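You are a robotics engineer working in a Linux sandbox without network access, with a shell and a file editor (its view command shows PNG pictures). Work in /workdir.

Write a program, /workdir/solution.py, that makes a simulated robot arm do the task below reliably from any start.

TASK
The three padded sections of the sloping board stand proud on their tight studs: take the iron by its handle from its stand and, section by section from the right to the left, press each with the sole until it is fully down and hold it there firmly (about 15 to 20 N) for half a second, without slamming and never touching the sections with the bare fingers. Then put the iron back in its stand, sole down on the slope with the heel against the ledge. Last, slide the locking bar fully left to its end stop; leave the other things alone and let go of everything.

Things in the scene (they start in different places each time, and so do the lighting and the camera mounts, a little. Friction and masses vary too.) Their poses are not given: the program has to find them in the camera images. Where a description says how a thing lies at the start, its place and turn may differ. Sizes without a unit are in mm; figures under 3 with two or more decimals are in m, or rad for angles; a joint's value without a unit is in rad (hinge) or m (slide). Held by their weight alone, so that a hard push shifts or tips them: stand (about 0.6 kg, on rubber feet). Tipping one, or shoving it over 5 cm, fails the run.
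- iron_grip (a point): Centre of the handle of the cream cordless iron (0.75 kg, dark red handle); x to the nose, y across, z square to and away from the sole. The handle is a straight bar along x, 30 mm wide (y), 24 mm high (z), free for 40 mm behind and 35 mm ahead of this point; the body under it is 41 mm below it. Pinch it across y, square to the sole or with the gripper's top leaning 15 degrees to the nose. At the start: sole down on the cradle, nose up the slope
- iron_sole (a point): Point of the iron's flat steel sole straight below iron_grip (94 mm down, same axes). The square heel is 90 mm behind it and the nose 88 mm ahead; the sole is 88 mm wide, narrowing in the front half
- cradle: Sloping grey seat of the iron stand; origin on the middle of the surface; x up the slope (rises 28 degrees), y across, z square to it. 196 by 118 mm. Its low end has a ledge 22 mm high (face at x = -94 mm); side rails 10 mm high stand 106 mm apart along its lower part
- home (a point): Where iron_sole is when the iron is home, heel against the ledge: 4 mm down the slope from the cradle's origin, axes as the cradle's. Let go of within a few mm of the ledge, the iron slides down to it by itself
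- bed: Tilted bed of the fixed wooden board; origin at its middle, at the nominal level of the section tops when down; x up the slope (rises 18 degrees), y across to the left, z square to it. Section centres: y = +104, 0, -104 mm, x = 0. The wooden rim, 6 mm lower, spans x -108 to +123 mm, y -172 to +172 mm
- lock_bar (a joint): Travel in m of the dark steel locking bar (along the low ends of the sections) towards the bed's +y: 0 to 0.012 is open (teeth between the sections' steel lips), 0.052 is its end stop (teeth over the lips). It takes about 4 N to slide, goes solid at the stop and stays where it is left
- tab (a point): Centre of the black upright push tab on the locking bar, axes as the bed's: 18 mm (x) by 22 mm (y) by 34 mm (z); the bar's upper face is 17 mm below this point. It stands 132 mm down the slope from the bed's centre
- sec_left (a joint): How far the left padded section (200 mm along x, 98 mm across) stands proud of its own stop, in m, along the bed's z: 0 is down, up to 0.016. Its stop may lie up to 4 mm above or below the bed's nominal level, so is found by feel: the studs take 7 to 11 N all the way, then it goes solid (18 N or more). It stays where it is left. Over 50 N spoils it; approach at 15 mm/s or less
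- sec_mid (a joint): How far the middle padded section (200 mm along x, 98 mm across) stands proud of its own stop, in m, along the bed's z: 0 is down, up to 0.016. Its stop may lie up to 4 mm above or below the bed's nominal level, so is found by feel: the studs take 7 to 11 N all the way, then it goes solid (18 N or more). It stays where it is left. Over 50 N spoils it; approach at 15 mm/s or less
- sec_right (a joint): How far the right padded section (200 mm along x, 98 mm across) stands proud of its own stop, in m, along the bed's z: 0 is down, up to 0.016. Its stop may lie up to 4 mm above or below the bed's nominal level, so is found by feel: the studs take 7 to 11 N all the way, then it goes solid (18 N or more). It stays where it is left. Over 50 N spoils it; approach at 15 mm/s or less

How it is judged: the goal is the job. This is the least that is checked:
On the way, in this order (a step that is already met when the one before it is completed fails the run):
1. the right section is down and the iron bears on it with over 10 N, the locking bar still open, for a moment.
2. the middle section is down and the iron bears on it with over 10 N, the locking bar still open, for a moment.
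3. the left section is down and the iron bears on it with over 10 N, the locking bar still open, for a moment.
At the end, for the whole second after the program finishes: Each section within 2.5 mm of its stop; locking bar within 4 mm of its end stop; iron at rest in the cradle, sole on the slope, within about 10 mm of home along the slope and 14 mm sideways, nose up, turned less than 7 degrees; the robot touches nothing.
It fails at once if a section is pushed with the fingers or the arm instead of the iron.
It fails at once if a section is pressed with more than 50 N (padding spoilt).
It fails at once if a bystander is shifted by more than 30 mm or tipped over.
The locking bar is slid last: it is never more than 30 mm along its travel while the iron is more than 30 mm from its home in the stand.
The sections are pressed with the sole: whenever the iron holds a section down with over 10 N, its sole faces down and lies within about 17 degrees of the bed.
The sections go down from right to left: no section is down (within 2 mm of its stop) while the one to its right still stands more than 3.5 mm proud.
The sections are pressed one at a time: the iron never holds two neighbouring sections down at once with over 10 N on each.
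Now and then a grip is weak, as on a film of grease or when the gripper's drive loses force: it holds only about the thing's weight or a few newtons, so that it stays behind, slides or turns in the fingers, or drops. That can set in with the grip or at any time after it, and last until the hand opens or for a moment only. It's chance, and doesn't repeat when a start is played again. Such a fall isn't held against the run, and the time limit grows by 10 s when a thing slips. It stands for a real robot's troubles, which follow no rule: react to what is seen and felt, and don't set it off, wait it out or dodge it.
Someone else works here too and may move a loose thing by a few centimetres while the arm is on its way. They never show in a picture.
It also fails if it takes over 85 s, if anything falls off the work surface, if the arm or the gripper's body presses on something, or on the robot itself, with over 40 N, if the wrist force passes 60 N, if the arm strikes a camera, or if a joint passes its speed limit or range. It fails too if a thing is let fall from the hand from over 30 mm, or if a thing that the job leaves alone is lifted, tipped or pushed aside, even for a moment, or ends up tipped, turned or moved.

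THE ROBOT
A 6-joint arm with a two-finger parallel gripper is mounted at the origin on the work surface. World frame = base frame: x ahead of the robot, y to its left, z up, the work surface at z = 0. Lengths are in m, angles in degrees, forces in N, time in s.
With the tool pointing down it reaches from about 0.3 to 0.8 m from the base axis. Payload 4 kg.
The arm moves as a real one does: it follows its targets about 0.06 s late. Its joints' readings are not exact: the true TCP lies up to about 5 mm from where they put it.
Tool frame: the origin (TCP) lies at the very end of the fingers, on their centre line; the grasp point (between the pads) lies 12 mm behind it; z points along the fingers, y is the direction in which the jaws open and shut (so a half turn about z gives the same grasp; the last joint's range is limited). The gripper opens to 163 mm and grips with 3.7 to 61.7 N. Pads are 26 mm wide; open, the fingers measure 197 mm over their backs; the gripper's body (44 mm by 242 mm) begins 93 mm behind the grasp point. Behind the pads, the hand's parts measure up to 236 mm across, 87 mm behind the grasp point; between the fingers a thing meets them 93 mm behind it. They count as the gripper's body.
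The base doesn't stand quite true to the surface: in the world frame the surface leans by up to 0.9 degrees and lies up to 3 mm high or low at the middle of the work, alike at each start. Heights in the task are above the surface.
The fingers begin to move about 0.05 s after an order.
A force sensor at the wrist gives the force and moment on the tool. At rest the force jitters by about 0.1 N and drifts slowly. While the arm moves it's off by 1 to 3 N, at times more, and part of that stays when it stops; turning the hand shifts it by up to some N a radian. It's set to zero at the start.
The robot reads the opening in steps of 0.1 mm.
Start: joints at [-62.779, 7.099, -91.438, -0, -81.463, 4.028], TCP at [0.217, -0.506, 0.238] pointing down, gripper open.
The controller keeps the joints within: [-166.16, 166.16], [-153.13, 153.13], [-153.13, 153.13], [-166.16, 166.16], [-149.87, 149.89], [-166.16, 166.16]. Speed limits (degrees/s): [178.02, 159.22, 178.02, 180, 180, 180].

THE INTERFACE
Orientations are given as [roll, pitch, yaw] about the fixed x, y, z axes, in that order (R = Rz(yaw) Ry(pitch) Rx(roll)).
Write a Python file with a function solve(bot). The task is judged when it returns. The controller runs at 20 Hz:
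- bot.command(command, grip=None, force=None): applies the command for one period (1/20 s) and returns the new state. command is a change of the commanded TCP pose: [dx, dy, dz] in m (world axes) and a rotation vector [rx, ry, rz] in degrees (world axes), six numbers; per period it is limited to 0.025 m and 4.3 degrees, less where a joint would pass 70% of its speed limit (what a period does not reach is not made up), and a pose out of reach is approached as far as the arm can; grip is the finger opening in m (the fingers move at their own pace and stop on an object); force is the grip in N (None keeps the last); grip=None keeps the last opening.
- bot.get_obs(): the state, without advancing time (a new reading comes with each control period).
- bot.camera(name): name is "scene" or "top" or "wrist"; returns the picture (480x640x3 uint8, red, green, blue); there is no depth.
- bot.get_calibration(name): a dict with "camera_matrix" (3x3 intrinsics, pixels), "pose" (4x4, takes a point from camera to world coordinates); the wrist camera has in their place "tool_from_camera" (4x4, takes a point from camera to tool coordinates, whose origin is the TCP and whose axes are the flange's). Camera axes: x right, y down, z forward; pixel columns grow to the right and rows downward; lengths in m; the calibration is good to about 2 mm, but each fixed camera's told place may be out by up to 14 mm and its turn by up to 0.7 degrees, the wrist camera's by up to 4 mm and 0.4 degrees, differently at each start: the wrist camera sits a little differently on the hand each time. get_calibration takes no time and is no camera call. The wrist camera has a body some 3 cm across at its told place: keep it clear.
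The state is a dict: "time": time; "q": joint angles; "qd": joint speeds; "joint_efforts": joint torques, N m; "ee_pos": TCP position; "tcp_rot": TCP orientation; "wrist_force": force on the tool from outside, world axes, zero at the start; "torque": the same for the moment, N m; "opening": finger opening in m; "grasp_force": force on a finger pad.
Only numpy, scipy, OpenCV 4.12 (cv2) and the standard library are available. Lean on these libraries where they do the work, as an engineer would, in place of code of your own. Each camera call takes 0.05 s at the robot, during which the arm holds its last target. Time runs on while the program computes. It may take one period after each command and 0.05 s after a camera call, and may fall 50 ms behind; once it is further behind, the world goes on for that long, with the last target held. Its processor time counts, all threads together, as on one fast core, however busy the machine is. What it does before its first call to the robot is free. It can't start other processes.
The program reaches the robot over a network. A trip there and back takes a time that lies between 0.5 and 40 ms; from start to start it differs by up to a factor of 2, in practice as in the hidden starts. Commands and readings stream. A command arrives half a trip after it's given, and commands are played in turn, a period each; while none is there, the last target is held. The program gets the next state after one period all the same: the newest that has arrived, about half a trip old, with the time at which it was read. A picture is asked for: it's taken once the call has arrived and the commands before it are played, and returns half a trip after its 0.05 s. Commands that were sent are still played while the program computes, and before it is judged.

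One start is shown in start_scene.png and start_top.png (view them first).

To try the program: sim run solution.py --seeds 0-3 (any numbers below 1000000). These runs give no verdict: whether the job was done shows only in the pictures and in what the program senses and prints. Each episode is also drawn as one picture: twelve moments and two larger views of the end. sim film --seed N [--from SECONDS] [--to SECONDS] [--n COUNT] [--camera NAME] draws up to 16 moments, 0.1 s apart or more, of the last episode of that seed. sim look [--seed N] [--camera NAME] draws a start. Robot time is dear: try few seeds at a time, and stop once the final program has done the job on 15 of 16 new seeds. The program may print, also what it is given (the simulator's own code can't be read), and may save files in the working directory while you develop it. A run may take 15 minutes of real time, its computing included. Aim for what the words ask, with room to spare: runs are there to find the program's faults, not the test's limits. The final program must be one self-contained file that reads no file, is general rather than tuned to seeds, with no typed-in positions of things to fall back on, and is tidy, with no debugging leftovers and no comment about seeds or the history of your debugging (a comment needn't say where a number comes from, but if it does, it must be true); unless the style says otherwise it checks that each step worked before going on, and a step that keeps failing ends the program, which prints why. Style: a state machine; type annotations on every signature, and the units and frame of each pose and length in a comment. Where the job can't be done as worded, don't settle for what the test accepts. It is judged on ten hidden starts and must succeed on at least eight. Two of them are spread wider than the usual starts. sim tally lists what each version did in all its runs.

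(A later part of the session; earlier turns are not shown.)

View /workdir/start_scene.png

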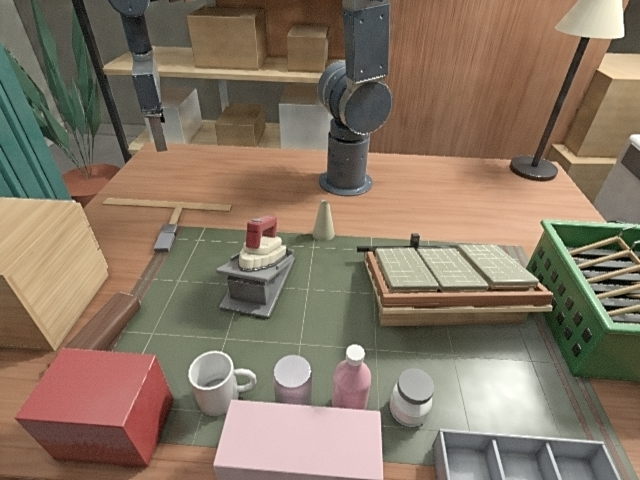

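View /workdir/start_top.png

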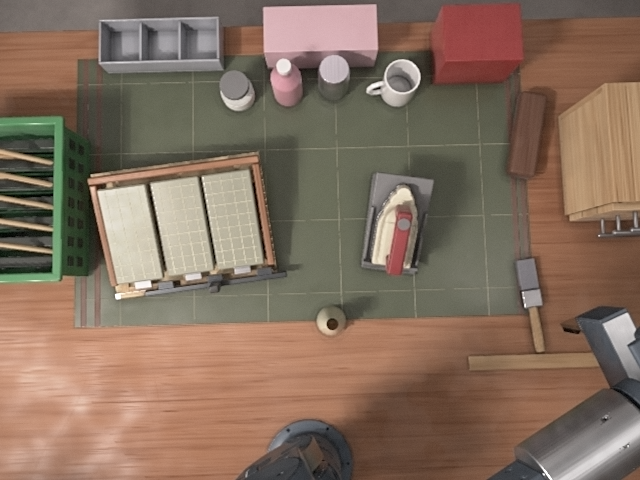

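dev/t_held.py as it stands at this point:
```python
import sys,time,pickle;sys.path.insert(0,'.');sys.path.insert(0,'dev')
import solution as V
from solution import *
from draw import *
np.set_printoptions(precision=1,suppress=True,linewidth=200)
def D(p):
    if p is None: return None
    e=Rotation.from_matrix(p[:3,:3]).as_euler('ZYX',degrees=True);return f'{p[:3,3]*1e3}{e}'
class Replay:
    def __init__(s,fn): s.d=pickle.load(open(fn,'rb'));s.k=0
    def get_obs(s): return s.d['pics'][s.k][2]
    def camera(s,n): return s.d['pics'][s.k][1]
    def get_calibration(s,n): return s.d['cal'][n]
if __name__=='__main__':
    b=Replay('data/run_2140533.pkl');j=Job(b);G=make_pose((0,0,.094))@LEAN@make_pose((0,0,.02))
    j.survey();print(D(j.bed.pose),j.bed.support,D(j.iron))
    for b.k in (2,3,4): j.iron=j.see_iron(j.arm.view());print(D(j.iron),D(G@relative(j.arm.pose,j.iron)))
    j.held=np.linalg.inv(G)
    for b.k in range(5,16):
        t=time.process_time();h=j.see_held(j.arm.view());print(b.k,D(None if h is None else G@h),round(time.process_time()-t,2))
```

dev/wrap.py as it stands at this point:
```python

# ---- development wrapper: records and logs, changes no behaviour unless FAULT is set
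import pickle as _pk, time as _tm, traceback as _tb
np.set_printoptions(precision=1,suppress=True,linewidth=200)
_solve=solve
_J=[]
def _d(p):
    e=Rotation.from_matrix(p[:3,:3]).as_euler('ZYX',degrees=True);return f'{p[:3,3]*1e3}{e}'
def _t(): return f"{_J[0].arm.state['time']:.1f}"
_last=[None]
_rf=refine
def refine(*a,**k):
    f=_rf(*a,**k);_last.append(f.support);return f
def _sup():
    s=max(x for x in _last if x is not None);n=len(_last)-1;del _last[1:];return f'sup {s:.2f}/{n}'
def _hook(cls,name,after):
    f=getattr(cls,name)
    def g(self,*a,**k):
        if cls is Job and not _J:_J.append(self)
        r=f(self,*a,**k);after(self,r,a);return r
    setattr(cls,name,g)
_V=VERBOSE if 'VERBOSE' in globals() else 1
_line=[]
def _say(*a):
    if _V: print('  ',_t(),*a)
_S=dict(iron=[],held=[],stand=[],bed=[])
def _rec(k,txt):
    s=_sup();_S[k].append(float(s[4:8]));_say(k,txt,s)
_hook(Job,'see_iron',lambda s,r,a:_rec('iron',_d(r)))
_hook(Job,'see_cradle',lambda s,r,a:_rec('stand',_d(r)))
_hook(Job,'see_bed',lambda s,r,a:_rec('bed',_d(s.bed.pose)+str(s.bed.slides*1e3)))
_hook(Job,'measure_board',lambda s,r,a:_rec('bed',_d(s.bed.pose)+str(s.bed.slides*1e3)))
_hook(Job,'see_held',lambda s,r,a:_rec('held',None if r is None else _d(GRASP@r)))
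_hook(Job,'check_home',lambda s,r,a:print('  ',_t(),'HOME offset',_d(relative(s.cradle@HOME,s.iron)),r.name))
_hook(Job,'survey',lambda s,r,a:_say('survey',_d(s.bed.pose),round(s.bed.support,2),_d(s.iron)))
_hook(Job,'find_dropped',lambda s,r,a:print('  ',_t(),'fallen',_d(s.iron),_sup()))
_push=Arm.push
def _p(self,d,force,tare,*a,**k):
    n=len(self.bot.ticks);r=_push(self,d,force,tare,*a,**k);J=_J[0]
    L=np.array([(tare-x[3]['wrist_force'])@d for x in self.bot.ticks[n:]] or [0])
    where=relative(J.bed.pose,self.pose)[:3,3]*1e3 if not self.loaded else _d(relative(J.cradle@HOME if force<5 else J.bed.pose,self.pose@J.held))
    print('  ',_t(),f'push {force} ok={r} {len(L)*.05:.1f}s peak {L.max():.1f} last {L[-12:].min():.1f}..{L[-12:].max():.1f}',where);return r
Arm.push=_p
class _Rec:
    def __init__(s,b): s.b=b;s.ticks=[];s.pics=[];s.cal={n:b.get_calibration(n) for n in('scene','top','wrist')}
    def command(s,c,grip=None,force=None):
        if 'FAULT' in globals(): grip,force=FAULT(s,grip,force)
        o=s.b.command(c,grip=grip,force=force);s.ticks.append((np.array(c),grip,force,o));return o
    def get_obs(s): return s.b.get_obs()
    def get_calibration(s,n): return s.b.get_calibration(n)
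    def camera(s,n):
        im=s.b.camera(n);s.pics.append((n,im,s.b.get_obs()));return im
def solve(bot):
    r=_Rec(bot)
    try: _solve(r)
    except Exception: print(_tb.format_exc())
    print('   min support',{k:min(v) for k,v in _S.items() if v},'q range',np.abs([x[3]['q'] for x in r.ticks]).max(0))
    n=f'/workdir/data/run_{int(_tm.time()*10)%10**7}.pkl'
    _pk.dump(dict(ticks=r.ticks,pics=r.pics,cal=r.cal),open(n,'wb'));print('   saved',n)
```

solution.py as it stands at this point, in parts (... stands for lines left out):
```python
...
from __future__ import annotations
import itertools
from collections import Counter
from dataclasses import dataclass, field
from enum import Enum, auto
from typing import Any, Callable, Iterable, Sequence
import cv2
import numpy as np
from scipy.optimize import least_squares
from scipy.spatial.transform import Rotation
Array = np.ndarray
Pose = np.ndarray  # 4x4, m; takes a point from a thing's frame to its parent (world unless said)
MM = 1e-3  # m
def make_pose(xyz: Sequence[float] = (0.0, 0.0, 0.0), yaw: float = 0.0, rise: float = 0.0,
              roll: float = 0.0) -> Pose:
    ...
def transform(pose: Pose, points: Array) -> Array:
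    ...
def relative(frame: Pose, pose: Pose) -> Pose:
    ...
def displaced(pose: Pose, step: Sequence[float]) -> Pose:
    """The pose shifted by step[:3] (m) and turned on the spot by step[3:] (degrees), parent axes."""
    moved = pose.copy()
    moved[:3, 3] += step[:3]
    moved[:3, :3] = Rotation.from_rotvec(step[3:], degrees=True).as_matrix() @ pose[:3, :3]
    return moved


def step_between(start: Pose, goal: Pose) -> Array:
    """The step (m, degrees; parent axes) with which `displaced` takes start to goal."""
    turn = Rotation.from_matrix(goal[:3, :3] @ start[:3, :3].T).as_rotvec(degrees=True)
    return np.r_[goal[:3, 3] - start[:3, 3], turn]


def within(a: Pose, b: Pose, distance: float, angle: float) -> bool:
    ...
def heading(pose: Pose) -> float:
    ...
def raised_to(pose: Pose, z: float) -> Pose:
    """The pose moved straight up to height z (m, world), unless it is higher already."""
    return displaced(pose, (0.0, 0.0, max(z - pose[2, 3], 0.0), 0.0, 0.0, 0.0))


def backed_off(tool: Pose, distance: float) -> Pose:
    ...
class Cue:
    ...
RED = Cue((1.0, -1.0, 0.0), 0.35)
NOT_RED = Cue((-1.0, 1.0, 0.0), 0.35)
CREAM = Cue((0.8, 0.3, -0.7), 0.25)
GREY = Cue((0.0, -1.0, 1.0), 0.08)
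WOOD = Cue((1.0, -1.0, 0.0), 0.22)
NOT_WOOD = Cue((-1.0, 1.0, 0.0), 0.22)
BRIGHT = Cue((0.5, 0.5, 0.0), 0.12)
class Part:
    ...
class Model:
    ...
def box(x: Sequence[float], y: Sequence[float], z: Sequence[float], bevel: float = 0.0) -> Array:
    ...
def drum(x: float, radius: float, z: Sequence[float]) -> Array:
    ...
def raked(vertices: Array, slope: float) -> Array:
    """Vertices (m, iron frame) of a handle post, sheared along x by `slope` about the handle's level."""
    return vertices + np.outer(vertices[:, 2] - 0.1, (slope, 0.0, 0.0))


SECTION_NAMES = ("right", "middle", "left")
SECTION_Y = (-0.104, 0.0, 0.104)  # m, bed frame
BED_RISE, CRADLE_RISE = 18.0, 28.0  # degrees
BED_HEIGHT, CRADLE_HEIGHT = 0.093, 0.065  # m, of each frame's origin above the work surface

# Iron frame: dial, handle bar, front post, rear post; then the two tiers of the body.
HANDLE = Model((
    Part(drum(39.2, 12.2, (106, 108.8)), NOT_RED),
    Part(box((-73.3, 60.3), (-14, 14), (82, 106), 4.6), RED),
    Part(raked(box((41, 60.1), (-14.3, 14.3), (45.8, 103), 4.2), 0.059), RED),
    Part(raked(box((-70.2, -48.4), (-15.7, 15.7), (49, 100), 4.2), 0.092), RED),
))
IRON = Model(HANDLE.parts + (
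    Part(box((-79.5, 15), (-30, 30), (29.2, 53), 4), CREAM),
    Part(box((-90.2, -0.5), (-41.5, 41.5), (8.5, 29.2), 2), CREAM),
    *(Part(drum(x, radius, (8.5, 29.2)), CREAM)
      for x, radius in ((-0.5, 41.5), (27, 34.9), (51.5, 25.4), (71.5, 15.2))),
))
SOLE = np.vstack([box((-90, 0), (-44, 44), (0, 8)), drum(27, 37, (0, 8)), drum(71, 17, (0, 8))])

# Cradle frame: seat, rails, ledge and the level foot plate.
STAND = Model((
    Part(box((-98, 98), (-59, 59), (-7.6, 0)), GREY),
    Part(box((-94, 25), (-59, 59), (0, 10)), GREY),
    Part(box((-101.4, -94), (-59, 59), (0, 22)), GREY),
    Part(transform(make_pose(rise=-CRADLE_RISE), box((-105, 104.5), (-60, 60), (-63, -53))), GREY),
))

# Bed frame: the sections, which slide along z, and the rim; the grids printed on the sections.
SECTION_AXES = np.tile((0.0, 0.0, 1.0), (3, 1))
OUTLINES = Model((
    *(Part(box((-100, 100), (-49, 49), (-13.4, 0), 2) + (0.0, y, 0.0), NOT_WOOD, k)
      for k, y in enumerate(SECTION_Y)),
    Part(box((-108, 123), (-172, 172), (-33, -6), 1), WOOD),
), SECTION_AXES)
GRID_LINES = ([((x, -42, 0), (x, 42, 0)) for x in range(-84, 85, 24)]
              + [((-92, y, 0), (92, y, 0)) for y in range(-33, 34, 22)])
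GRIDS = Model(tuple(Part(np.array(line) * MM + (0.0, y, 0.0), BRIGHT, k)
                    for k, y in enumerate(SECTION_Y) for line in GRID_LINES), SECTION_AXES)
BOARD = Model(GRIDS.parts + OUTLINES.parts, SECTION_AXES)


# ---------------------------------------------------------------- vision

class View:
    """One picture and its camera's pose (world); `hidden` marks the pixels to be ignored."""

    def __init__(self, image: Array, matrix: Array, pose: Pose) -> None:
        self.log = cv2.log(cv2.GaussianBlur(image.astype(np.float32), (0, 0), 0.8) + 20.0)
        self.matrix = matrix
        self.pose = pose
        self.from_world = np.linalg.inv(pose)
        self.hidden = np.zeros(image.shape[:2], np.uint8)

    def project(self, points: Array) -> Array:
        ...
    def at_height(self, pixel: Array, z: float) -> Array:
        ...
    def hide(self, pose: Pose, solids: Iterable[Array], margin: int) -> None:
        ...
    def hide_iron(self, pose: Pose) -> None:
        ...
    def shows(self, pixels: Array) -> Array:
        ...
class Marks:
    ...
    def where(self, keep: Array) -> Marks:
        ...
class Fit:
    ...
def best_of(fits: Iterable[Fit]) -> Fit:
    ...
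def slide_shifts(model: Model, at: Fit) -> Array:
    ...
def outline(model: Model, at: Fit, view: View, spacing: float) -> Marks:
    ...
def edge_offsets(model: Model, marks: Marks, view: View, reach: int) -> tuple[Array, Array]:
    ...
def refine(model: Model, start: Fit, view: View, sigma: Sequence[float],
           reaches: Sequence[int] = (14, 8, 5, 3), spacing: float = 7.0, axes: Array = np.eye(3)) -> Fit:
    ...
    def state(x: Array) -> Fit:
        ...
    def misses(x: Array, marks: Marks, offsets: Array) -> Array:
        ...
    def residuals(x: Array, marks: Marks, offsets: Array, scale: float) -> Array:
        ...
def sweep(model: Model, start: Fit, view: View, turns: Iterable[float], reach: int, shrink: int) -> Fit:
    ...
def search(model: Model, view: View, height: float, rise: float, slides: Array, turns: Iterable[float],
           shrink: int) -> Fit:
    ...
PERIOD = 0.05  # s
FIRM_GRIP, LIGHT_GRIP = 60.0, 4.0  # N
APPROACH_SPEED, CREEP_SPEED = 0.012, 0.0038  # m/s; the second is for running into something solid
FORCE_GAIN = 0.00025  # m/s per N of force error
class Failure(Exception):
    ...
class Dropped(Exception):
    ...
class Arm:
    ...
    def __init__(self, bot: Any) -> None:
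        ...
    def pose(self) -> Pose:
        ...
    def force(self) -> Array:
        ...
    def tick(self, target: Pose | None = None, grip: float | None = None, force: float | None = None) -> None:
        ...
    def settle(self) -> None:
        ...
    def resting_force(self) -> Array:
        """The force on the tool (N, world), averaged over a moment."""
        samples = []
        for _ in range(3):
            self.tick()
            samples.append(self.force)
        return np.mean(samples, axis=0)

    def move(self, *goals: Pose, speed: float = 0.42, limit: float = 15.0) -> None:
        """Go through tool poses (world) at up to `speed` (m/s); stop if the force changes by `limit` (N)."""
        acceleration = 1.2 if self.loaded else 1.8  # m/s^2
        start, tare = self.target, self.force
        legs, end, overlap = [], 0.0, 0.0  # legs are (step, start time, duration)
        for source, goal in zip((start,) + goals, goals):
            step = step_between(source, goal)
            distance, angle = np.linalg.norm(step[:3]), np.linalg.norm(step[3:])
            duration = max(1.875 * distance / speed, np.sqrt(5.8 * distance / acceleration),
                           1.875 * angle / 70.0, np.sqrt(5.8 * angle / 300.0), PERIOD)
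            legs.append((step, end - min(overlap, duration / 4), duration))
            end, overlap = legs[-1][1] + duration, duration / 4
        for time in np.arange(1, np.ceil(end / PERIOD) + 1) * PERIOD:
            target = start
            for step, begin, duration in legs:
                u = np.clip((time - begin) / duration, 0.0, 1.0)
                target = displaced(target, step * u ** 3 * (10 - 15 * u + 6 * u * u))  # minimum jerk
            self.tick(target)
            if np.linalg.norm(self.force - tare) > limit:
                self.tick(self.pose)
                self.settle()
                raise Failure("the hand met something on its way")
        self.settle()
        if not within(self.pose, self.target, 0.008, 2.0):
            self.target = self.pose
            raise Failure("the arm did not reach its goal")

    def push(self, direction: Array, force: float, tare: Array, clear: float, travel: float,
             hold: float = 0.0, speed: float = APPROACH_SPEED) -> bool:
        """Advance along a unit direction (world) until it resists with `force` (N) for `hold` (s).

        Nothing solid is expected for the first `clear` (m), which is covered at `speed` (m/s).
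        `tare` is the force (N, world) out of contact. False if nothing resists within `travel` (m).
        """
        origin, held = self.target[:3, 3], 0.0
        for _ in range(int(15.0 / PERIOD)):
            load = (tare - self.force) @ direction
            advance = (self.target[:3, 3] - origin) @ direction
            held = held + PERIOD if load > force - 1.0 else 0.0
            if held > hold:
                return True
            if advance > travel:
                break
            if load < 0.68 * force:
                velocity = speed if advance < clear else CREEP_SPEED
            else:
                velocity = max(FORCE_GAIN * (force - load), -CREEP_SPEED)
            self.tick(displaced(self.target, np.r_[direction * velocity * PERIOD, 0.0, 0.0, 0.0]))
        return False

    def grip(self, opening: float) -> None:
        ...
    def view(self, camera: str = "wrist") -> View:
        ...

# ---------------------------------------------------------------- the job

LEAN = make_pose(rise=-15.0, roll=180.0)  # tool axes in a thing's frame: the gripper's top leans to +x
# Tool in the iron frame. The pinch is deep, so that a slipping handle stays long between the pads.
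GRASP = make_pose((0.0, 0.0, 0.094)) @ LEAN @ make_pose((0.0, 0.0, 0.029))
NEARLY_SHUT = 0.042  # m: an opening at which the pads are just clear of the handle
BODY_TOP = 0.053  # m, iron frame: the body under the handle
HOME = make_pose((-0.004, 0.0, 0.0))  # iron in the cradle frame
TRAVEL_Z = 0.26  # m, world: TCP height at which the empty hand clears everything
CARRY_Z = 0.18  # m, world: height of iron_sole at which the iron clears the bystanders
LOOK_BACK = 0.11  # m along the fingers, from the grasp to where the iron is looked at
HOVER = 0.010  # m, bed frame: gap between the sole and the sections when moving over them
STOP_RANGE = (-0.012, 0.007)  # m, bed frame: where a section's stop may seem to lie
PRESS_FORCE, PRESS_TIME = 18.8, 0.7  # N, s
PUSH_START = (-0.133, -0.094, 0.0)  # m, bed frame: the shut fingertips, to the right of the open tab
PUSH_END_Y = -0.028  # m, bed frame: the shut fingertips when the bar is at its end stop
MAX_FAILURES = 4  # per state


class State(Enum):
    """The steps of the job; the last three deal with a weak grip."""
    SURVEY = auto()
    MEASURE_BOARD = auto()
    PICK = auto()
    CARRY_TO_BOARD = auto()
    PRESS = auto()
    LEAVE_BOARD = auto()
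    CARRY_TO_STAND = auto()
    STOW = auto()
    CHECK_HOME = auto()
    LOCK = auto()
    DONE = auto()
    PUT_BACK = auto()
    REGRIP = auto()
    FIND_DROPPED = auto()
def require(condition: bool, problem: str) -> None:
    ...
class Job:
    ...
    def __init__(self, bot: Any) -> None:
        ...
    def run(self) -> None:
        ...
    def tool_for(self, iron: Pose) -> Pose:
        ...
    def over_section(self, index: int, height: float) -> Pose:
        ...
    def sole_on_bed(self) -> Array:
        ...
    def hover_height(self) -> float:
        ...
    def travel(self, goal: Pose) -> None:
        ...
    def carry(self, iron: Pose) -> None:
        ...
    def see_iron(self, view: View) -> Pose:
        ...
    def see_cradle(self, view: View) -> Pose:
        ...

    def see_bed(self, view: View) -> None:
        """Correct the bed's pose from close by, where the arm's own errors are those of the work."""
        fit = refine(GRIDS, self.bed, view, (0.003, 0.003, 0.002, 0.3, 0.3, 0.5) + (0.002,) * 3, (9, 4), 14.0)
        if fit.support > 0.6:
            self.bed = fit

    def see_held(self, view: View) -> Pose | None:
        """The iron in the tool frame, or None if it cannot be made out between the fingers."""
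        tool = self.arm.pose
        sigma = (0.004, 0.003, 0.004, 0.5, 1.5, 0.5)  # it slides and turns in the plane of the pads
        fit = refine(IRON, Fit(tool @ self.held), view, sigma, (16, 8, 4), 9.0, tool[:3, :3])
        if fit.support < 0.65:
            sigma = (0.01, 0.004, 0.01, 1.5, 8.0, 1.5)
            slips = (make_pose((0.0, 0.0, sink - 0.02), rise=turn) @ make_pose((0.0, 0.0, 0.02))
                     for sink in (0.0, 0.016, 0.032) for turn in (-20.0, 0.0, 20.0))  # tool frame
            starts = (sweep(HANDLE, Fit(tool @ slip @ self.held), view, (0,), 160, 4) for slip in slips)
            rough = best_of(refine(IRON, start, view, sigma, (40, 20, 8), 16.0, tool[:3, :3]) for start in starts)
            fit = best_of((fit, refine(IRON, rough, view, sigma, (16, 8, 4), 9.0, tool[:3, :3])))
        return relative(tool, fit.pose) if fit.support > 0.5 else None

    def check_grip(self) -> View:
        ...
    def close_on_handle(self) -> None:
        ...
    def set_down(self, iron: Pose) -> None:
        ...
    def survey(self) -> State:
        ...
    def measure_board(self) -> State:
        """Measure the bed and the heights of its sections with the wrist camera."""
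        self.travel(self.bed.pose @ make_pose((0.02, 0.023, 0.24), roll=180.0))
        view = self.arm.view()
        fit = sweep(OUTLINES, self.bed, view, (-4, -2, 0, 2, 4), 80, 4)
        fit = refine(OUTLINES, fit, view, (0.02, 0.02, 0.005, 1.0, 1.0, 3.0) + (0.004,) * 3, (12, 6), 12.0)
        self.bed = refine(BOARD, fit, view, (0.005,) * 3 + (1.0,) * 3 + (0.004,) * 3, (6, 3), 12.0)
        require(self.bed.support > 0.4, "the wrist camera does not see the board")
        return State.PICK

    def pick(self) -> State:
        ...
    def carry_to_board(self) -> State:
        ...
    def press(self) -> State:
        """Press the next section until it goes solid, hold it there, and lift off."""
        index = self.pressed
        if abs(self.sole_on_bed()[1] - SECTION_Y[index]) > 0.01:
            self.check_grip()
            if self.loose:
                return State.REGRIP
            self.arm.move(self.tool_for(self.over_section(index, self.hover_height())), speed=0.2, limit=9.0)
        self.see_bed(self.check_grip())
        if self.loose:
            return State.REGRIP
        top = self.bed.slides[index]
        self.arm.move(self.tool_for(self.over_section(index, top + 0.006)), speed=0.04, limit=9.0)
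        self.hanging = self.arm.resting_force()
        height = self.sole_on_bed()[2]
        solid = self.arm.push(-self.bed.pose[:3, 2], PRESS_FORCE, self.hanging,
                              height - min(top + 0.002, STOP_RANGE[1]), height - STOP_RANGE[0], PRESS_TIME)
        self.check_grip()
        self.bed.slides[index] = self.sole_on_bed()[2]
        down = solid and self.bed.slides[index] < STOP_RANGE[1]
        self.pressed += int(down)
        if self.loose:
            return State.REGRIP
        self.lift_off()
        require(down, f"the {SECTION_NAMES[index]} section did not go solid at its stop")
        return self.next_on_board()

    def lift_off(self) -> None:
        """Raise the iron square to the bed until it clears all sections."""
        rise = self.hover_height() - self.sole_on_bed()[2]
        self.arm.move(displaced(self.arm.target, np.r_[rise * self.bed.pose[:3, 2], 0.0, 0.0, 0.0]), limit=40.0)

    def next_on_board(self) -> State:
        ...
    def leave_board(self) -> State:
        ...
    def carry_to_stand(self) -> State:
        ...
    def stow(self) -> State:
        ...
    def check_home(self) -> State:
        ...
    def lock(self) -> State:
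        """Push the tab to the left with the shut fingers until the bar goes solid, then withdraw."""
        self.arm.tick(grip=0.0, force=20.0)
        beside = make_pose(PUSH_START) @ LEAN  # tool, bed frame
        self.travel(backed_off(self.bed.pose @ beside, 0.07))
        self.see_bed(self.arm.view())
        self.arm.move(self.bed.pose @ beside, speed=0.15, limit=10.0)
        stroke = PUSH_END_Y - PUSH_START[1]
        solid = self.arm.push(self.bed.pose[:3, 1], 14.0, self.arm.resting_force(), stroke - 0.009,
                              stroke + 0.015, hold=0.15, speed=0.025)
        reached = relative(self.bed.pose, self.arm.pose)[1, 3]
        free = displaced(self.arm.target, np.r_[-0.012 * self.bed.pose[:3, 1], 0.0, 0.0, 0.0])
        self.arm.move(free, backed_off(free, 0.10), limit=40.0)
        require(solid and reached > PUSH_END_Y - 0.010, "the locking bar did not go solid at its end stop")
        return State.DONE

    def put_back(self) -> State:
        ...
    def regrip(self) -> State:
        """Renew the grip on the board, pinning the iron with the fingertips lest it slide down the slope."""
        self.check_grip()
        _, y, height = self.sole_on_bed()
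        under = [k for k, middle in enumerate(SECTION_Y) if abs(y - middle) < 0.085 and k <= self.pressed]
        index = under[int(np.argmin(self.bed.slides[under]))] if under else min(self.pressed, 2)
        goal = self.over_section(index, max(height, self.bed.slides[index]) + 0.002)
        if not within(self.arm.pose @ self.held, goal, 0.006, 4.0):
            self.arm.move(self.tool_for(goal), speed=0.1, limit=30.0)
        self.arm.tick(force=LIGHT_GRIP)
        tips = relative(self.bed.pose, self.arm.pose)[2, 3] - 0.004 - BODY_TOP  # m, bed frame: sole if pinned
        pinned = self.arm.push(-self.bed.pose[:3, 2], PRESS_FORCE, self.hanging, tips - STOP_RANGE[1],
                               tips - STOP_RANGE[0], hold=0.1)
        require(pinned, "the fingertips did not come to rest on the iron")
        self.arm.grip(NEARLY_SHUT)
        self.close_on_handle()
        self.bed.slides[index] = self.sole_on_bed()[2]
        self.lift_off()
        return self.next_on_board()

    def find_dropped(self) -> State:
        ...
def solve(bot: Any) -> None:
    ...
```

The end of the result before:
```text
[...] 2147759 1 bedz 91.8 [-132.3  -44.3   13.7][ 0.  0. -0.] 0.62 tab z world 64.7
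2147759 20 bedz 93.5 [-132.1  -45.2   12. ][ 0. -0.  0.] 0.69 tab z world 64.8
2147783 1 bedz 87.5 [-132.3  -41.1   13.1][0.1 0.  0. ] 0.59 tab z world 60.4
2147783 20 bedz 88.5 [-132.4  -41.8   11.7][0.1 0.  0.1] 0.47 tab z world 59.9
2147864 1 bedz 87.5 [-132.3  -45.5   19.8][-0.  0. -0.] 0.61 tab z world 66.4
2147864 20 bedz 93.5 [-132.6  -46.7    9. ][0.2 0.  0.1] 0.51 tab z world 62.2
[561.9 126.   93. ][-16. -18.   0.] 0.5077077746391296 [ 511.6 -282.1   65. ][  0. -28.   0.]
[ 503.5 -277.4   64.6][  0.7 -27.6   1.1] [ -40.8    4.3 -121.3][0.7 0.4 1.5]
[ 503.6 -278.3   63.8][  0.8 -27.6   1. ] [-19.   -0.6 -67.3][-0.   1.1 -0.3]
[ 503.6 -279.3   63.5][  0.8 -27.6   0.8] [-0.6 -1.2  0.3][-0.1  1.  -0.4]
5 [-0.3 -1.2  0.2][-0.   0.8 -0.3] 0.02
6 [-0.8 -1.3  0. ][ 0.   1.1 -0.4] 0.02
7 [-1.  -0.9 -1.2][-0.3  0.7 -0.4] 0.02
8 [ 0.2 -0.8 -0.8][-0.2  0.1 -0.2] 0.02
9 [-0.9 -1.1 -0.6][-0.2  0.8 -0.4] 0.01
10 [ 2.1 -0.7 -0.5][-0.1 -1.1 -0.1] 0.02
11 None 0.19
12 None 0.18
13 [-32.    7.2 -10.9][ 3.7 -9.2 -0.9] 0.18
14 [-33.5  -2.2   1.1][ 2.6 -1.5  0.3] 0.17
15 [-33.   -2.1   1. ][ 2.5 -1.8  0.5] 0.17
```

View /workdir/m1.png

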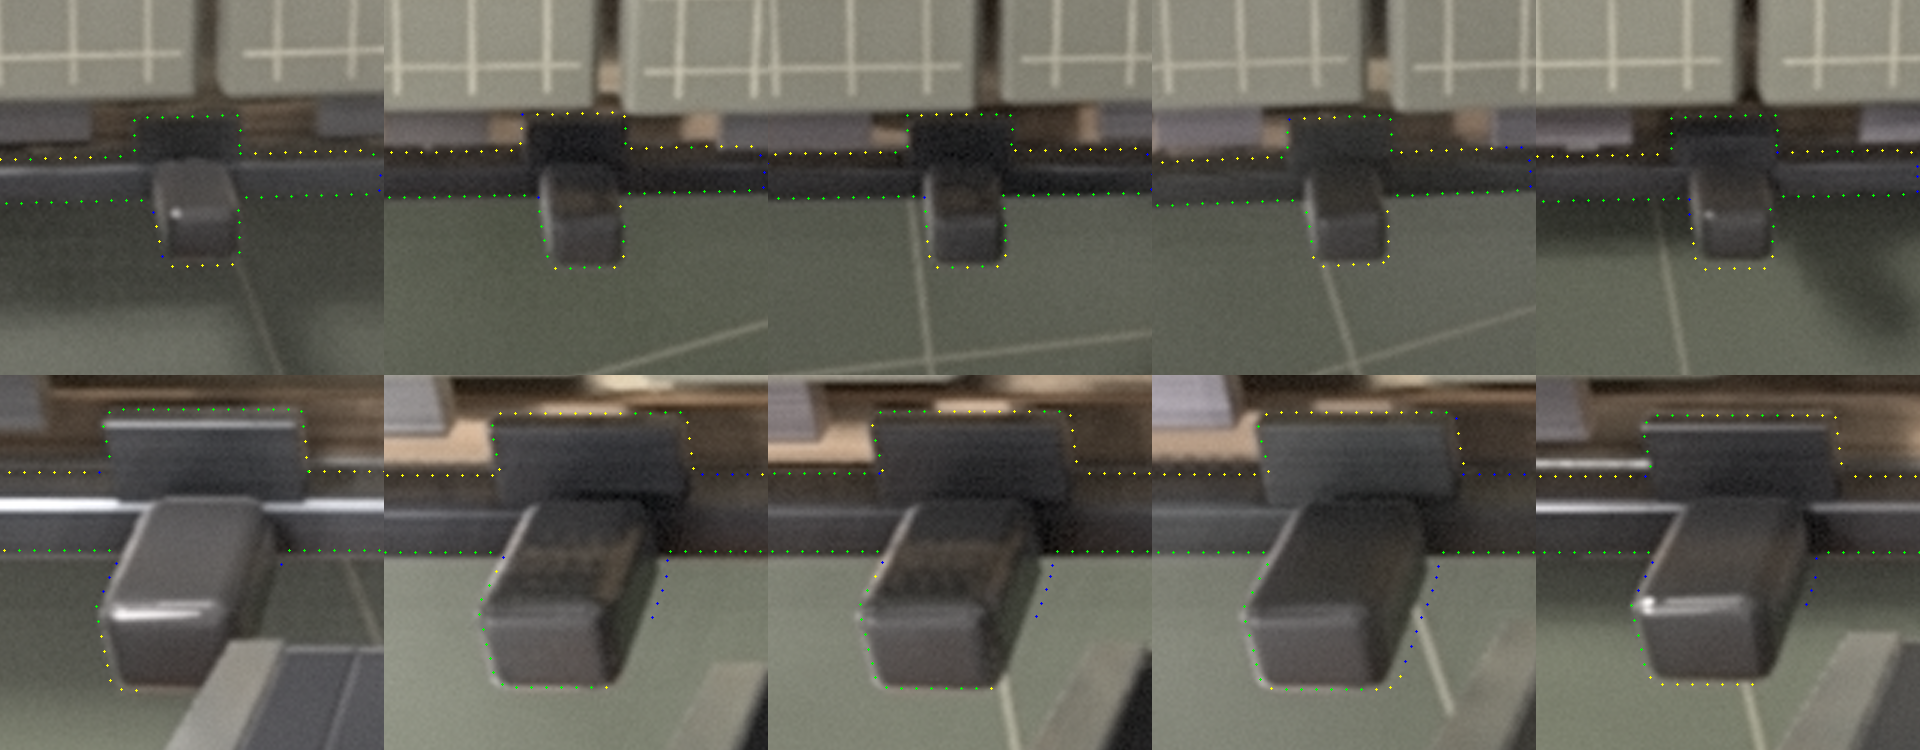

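```bash
cd /workdir; cat > dev/t_bed.py <<'E'
import sys;sys.path.insert(0,'dev')
from t_held import *
ims=[]
for n in (2146979,2147783,2147864):
    b=Replay(f'data/run_{n}.pkl');j=Job(b);j.survey();j.travel=lambda g:None;b.k=1;j.measure_board();v1=j.arm.view()
    print(D(j.bed.pose),j.bed.slides*1e3,j.bed.support)
    ims.append(draw(V,b.d['pics'][1][1],[(OUTLINES,j.bed,v1)],3,(90,50,160,330)));ims.append(draw(V,b.d['pics'][1][1],[(OUTLINES,j.bed,v1)],3,(400,50,160,330)))
sheet(ims[2:],4,'m1.png')
E
OPENBLAS_NUM_THREADS=1 python3 dev/t_bed.py
```

View /workdir/m1.png

```text
[586.9  98.3  89.3][-18.6 -17.2   0.1] [10.7  9.5 10.3] 0.7949852507374632
[557.1  79.7  87.5][-13.9 -17.3   0.2] [16.8  8.7 13.7] 0.797317436661699
[607.1 243.5  87.5][ -9.  -17.7  -0.1] [16.5 16.5 14.9] 0.9063444108761329
```

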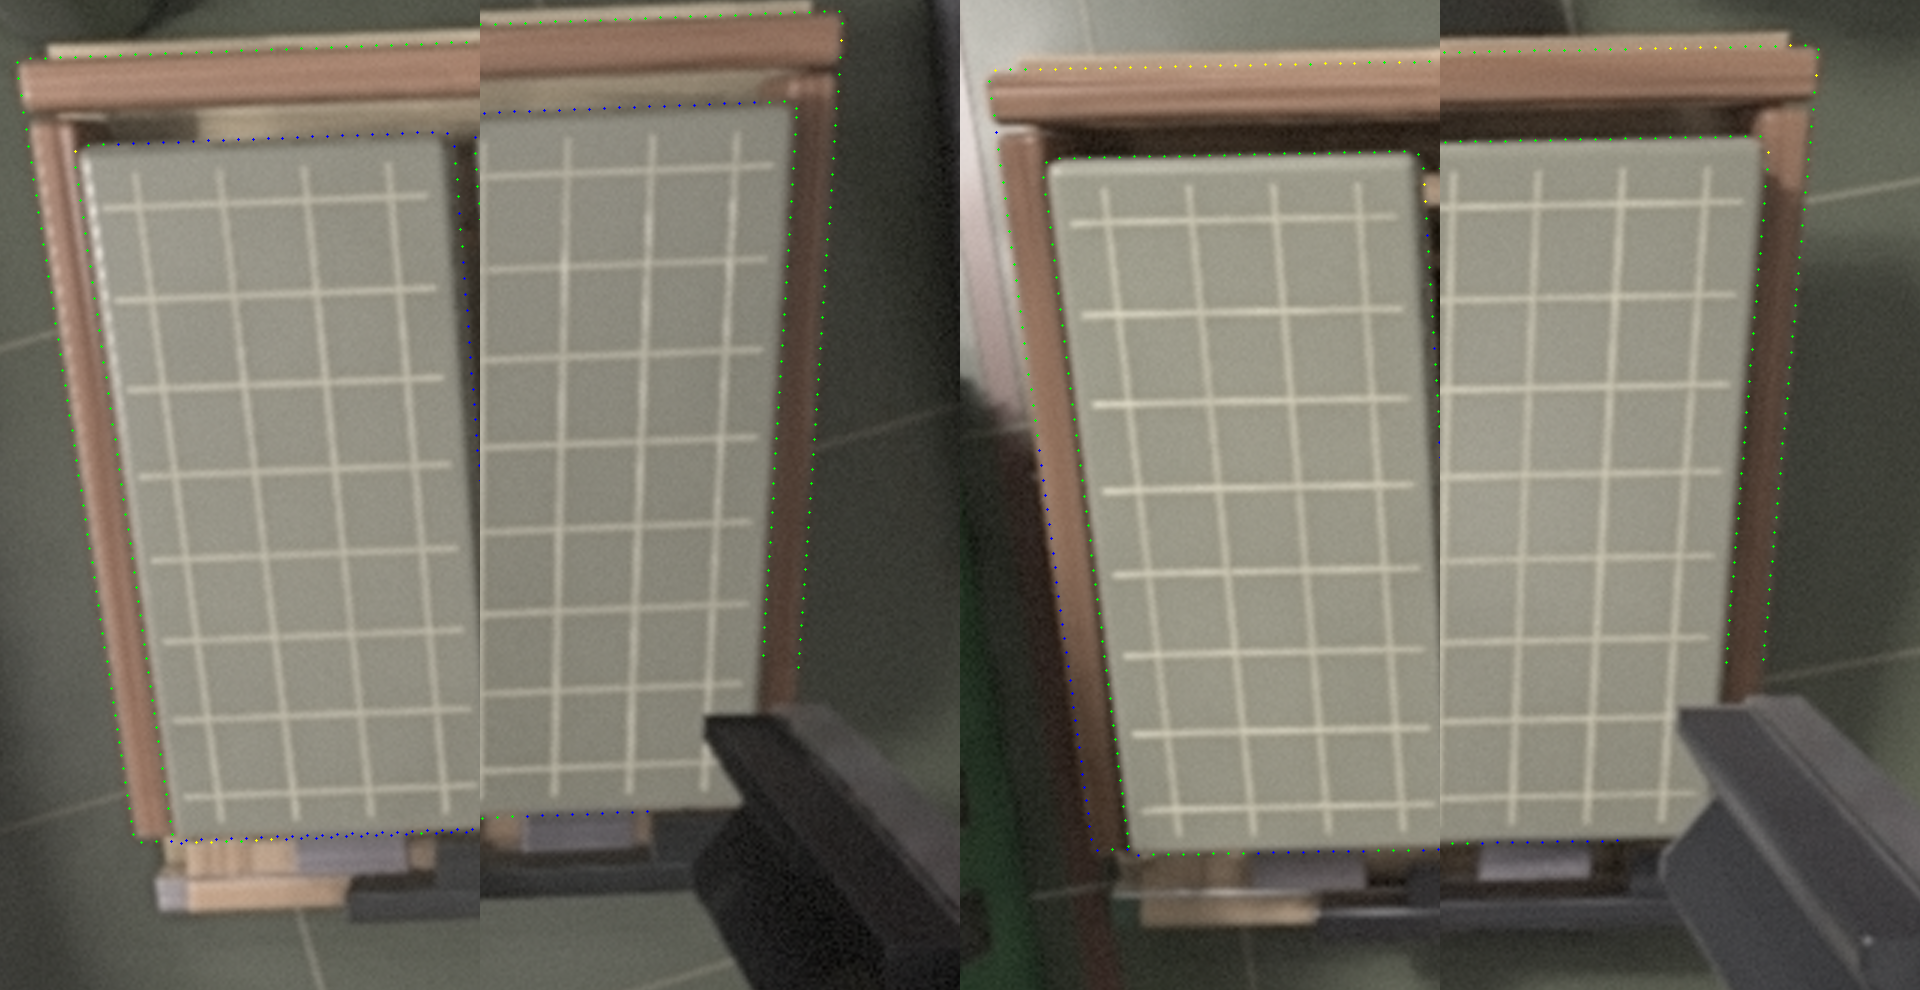

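```bash
cd /workdir; python3 - <<'E'
s=open('solution.py').read()
def rep(a,b):
    global s
    assert s.count(a)==1,(s.count(a),a);s=s.replace(a,b)
rep("0.093, 0.065","0.090, 0.065")
rep("BOARD = Model(GRIDS.parts + OUTLINES.parts, SECTION_AXES)\n",'''BOARD = Model(GRIDS.parts + OUTLINES.parts, SECTION_AXES)

# Origin at the tab's centre, axes as the bed's: the tab, the bar around it, and the tooth beside it.
TAB = Model((
    Part(box((-9, 9), (-11, 11), (-17, 17), 3), GREY),
    Part(box((-5, 5), (-60, 60), (-29, -17), 1), GREY),
    Part(box((0, 20), (-16, 16), (-22, -17)), GREY),
))
''')
rep("(0.02, 0.02, 0.005, 1.0, 1.0, 3.0) + (0.004,) * 3, (12, 6), 12.0)","(0.02, 0.02, 0.0, 1.0, 1.0, 3.0) + (0.004,) * 3, (12, 6), 12.0)")
rep("refine(BOARD, fit, view, (0.005,) * 3 + (1.0,) * 3 + (0.004,) * 3, (6, 3), 12.0)","refine(BOARD, fit, view, (0.005, 0.005, 0.0) + (1.0,) * 3 + (0.004,) * 3, (7, 3), 12.0)")
rep("held = held + PERIOD if load > force - 1.0 else 0.0","held = held + PERIOD if load > 0.86 * force else 0.0")
rep('''                self.tick(self.pose)
                self.settle()
                raise Failure("the hand met something on its way")
''','''                self.give_way(self.force - tare)
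                raise Failure("the hand met something on its way")
''')
rep('''    def move(self, *goals''','''    def give_way(self, force: Array) -> None:
        """Stop, and yield a few millimetres to a force (N, world)."""
        self.tick(shifted(self.pose, 0.003 * force / np.linalg.norm(force)))
        self.settle()
        self.target = self.pose

    def move(self, *goals''')
rep('''def step_between(''','''def shifted(pose: Pose, shift: Sequence[float]) -> Pose:
    """The pose moved by a vector (m, parent axes)."""
    return displaced(pose, (*shift, 0.0, 0.0, 0.0))


def step_between(''')
rep("displaced(pose, (0.0, 0.0, max(z - pose[2, 3], 0.0), 0.0, 0.0, 0.0))","shifted(pose, (0.0, 0.0, max(z - pose[2, 3], 0.0)))")
rep("displaced(self.target, np.r_[direction * velocity * PERIOD, 0.0, 0.0, 0.0])","shifted(self.target, direction * velocity * PERIOD)")
rep("displaced(self.arm.target, np.r_[rise * self.bed.pose[:3, 2], 0.0, 0.0, 0.0])","shifted(self.arm.target, rise * self.bed.pose[:3, 2])")
rep("STOP_RANGE = (-0.012, 0.007)  # m, bed frame: where a section's stop may seem to lie\n","STROKE = 0.022  # m along the bed's z: the most a section can go down, with room for measuring errors\nHIGHEST_STOP = 0.011  # m, bed frame: likewise\n")
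rep('''        height = self.sole_on_bed()[2]
        solid = self.arm.push(-self.bed.pose[:3, 2], PRESS_FORCE, self.hanging,
                              height - min(top + 0.002, STOP_RANGE[1]), height - STOP_RANGE[0], PRESS_TIME)
''','''        gap = self.sole_on_bed()[2] - top
        solid = self.arm.push(-self.bed.pose[:3, 2], PRESS_FORCE, self.hanging, gap, gap + STROKE, PRESS_TIME)
''')
rep("self.bed.slides[index] < STOP_RANGE[1]","self.bed.slides[index] < HIGHEST_STOP")
rep('''        tips = relative(self.bed.pose, self.arm.pose)[2, 3] - 0.004 - BODY_TOP  # m, bed frame: sole if pinned
        pinned = self.arm.push(-self.bed.pose[:3, 2], PRESS_FORCE, self.hanging, tips - STOP_RANGE[1],
                               tips - STOP_RANGE[0], hold=0.1)
''','''        gap = relative(self.bed.pose, self.arm.pose)[2, 3] - PINNED_Z - self.bed.slides[index]
        pinned = self.arm.push(-self.bed.pose[:3, 2], PRESS_FORCE, self.hanging, gap - 0.005, gap + STROKE, 0.1)
''')
rep("BODY_TOP = 0.053  # m, iron frame: the body under the handle","PINNED_Z = 0.057  # m, iron frame: height of the TCP when the fingertips rest on the body")
rep('''PUSH_START = (-0.133, -0.094, 0.0)  # m, bed frame: the shut fingertips, to the right of the open tab
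PUSH_END_Y = -0.028  # m, bed frame: the shut fingertips when the bar is at its end stop
''','''TAB_OPEN = (-0.132, -0.046, 0.013)  # m, bed frame: the tab in the middle of its open range
BESIDE_TAB = (-0.001, -0.041, 0.003)  # m, tab frame: where the shut fingertips come down
PUSH_END_Y = -0.028  # m, bed frame: the shut fingertips when the bar is at its end stop
''')
a=s.index("        beside = make_pose(PUSH_START)");b=s.index("        solid = self.arm.push(self.bed.pose[:3, 1]")
s=s[:a]+'''        beside = make_pose(BESIDE_TAB) @ LEAN  # tool, tab frame
        self.travel(backed_off(self.bed.pose @ make_pose(TAB_OPEN) @ beside, 0.07))
        view = self.arm.view()
        self.see_bed(view)
        self.arm.move(self.see_tab(view) @ beside, speed=0.12, limit=10.0)
        stroke = PUSH_END_Y - relative(self.bed.pose, self.arm.pose)[1, 3]
'''+s[b:]
rep("displaced(self.arm.target, np.r_[-0.012 * self.bed.pose[:3, 1], 0.0, 0.0, 0.0])","shifted(self.arm.target, -0.012 * self.bed.pose[:3, 1])")
rep('''    def see_held(''','''    def see_tab(self, view: View) -> Pose:
        """The pose (world) of the tab; under glare, the middle of its open range on the measured bed."""
        nominal = self.bed.pose @ make_pose(TAB_OPEN)
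        sigma = (0.0, 0.003, 0.002, 0.0, 0.0, 0.0)
        fit = best_of(refine(TAB, Fit(nominal @ make_pose((0.0, y, z))), view, sigma, (8, 5, 3), 3.0,
                             nominal[:3, :3]) for y in (-0.004, 0.004) for z in (-0.004, 0.0, 0.004))
        return fit.pose if fit.support > 0.35 and within(fit.pose, nominal, 0.01, 1.0) else nominal

    def see_held(''')
open('solution.py','w').write(s)
s=open('dev/wrap.py').read()
s=s.replace("_hook(Job,'check_home'","_hook(Job,'see_tab',lambda s,r,a:print('  ',_t(),'tab',_d(relative(s.bed.pose,r)),_sup()))\n_hook(Job,'check_home'")
s=s.replace("_push=Arm.push","""_ST=['',0.]
def _mark(name):
    f=getattr(Job,name)
    def g(self):
        if not _J:_J.append(self)
        _ST[:]=[name+(str(self.pressed) if name=='press' else ''),self.arm.state['time']];_say('>>',_ST[0]);return f(self)
    setattr(Job,name,g)
for _s in State:
    if _s is not State.DONE:_mark(_s.name.lower())
def _jump(name,attr):
    f=getattr(Job,name)
    def g(self,v):
        old=getattr(self,attr);r=f(self,v)
        if not within(old,r,.008,3): print('  ',_t(),'JUMP',attr,_d(relative(old,r)))
        return r
    setattr(Job,name,g)
_jump('see_iron','iron');_jump('see_cradle','cradle')
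_F=dict(on=None,i=0)
def _fault(r,grip,force):
    # FAULTS: (state, delay, kind, duration); weak = least grip force, blip = pads just off the handle
    if not r.ticks or not _J: return grip,force
    s=r.ticks[-1][3]
    if _F['on'] is None and _F['i']<len(FAULTS):
        st,dl,kind,dur=FAULTS[_F['i']]
        if _ST[0]==st and s['time']>=_ST[1]+dl and (_J[0].arm.loaded or grip==0.0): _F['on']=s['time'];print('  ',_t(),'FAULT on',kind)
    if _F['on'] is None: return grip,force
    st,dl,kind,dur=FAULTS[_F['i']]
    opens=grip is not None and grip>0.036
    if opens or s['time']>=_F['on']+dur-.01:
        _F['on']=None;_F['i']+=1;print('  ',_t(),'FAULT off');return (grip if opens else 0.0),(force or 60.)
    return (grip,3.7) if kind=='weak' else (kind,60.)
_push=Arm.push""")
s=s.replace("if 'FAULT' in globals(): grip,force=FAULT(s,grip,force)","if 'FAULTS' in globals(): grip,force=_fault(s,grip,force)")
s=s.replace("s.ticks.append((np.array(c),grip,force,o));return o","s.ticks.append((np.array(c),grip,force,o));return s.mask(o)")
s=s.replace("def get_obs(s): return s.b.get_obs()","def mask(s,o): return {**o,'grasp_force':60.} if _F['on'] is not None and GREASE else o\n    def get_obs(s): return s.mask(s.b.get_obs())")
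open('dev/wrap.py','w').write(s)
E
cat > dev/go.sh <<'E'
#!/bin/bash
# go.sh seeds "python settings"
cd /workdir; (cat solution.py; echo "GREASE=True"; echo "$2"; cat dev/wrap.py) > dev/run.py; sim run dev/run.py --seeds $1
E
chmod +x dev/go.sh; dev/go.sh 4 "FAULTS=[('pick',0,'weak',99),('press1',0.5,'weak',99)]"
```

```text
seed 4: ran (96.12 s, 1.18 s of it while the program computed)
  peaks (forces smoothed over 0.04 s; joint_speed as a share of its limit): {'wrist_N': 15.7, 'joint_speed': 0.38}
  printed:
       0.0 >> survey
       0.1 survey [551.4  77.3  90. ][-16. -18.   0.] 0.49 [ 534.4 -243.2   65. ][-14. -28.   0.]
       0.1 >> measure_board
       4.2 bed [556.4  79.8  90. ][-13.9 -17.2  -0. ][13.7  5.9 11.5] sup 0.79/2
       4.2 >> pick
       6.3 iron [ 550.1 -242.5   61.3][-12.4 -27.7   0.8] sup 0.90/2
       6.3 JUMP iron [ 11.5   4.5 -10.3][1.4 0.2 1.5]
       7.7 iron [ 550.  -243.3   59.8][-12.3 -27.9   0.5] sup 0.84/2
       8.9 FAULT on weak
       9.2 held [-1.1  0.1 -2.3][ 0.  -0.2 -0.1] sup 0.83/1
       9.7 held [ -7.1  -0.  -20. ][ 0.1  0.4 -0.2] sup 0.86/1
    9.7 s, PICK: the grip gave way
       9.7 >> put_back
       13.5 push 4.0 ok=False 3.2s peak 1.0 last 0.3..1.0 [ 0.9 -0.4 -6.3][ 0.  -0.8  0.5]
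       13.5 FAULT off
       14.2 >> pick
       15.2 iron [ 548.9 -242.9   60.7][-12.4 -27.6   0.8] sup 0.90/2
       16.6 iron [ 550.1 -243.6   60.1][-12.3 -27.9   0.5] sup 0.82/2
       18.1 held [ 0.3  0.1 -2.3][-0.  -0.5 -0.2] sup 0.83/1
       18.5 held [ -5.7  -0.1 -19.8][ 0.3  0.2 -0.3] sup 0.85/1
    18.5 s, PICK: the grip gave way
       18.5 >> put_back
       22.3 push 4.0 ok=False 3.2s peak 2.4 last 1.5..2.4 [ 1.2 -0.8 -6. ][-0.  -0.8  0.5]
       23.0 >> pick
       24.0 iron [ 548.8 -243.3   60.6][-12.4 -27.5   0.8] sup 0.90/2
       25.4 iron [ 550.  -244.1   60.1][-12.3 -27.9   0.5] sup 0.82/2
       26.9 held [ 0.4  0.1 -2.2][ 0.  -0.5 -0.2] sup 0.83/1
       27.4 held [-0.2  0.  -2.3][ 0.1 -0.2 -0.3] sup 0.84/1
       27.4 >> carry_to_board
       29.1 held [-0.8 -0.  -2.6][ 0.2 -0.1 -0.3] sup 0.68/1
       29.9 >> press0
       30.0 held [-0.7  0.2 -2.8][-0.  -0.2 -0.3] sup 0.77/1
       30.0 bed [555.6  80.7  90.8][-14.  -17.3   0.4][14.2  6.4 11.5] sup 1.00/1
       35.8 push 18.8 ok=True 5.2s peak 19.1 last 18.8..19.1 [   0.3 -104.5   -0.9][-0. -0. -0.]
       35.8 held [ 0.1  0.3 -2.7][ 0.1 -0.7 -0.2] sup 0.78/1
       36.3 >> press1
       36.4 held [-0.5  0.1 -2.9][ 0.1 -0.4 -0.3] sup 0.80/1
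       36.9 FAULT on weak
       37.6 held [-14.4   0.8  -8.8][ 0.1  7.7 -0. ] sup 0.73/1
       37.6 bed [556.1  80.1  91. ][-14.  -17.3   0.5][ 0.4  5.5 11.1] sup 1.00/1
    37.6 s, PRESS: the grip gave way
       37.6 >> regrip
       37.7 held [-14.5   0.6  -8.2][0.2 7.9 0. ] sup 0.74/1
       53.5 push 18.8 ok=False 15.0s peak 14.6 last 13.7..14.1 [  2.   -0.3 -17.5][-0.  -0.2  0. ]
    53.5 s, REGRIP: the fingertips did not come to rest on the iron
       53.5 >> regrip
       53.5 held [-16.4   0.1   2.9][ 0.2  7.8 -0.3] sup 0.76/1
       63.7 push 18.8 ok=True 9.6s peak 17.0 last 13.8..17.0 [  2.4   0.6 -10.6][-0.1 -0.3  0.1]
       63.7 FAULT off
       65.0 held [-20.1  -0.4   8.1][ 0.7  8.  -0.4] sup 0.73/1
       65.7 >> press1
       65.8 held [-20.    0.    7.9][ 0.7  7.8 -0.3] sup 0.77/1
       65.8 bed [556.5  79.7  91.6][-14.  -17.3   0.4][ 0.1 -4.8 10.5] sup 1.00/1
       69.0 push 18.8 ok=True 2.0s peak 20.2 last 19.9..20.2 [ 0.9 -0.1 -6.6][-0.  -0.1  0. ]
       69.0 held [-20.1  -0.3   8. ][ 0.8  7.9 -0.4] sup 0.72/1
       69.5 >> press2
       69.6 held [-20.1  -0.1   8.1][ 0.7  7.9 -0.3] sup 0.78/1
       70.8 held [-20.   -0.1   8. ][ 0.7  7.9 -0.3] sup 0.69/1
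       70.8 bed [556.9  78.9  91.8][-14.  -17.2   0.4][-0.5 -5.4 10. ] sup 1.00/1
       75.8 push 18.8 ok=True 4.5s peak 19.3 last 16.9..19.3 [  0.7 103.7  -2.2][-0.  -0.1  0. ]
       75.9 held [-19.9  -0.3   8.1][ 0.7  7.8 -0.4] sup 0.66/1
       76.3 >> leave_board
       76.4 held [-20.1  -0.2   8. ][ 0.8  7.9 -0.3] sup 0.65/1
       77.9 held [-19.7   0.1   8.2][ 0.8  7.8 -0.1] sup 0.69/1
       77.9 >> carry_to_stand
       79.7 held [-19.7   0.    8. ][ 0.8  7.8 -0.2] sup 0.79/1
       79.7 stand [ 553.7 -243.9   59.9][-12.3 -27.3   0.1] sup 1.00/1
       79.7 >> stow
       80.8 held [-19.5  -0.2   8.9][ 0.9  8.  -0.1] sup 0.77/1
       80.8 stand [ 553.  -244.1   60.8][-12.5 -27.3   0.1] sup 1.00/1
       83.6 push 4.0 ok=True 1.5s peak 5.3 last -0.5..5.3 [ 3.6 -0.9  0.4][-0.  -0.1 -0. ]
       84.3 >> check_home
       85.3 iron [ 548.5 -243.4   60.4][-12.4 -27.5   0.8] sup 0.92/2
       85.3 stand [ 551.6 -242.9   61.8][-12.5 -27.3   0.2] sup 0.99/1
       85.3 HOME offset [ 0.8 -1.2  0.1][ 0.1 -0.2  0.6] LOCK
       85.3 >> lock
       87.7 bed [555.6  81.1  91.7][-14.  -17.3   0.4][-0.5 -5.2 -2.2] sup 1.00/1
       87.7 tab [-132.   -40.8    8.4][0. 0. 0.] sup 0.52/6
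       93.8 push 14.0 ok=True 4.5s peak 12.7 last 3.2..12.7 [-132.4  -28.2   12. ]
    Done after 94.8 s.
       min support {'iron': 0.82, 'held': 0.65, 'stand': 0.99, 'bed': 0.79} q range [ 62.8  27.6 127.3  12.1  83.9  42.3]
       saved /workdir/data/run_2150886.pkl
seed 4 drawn, picture: /workdir/pics/film_9_4.png
1 run
```

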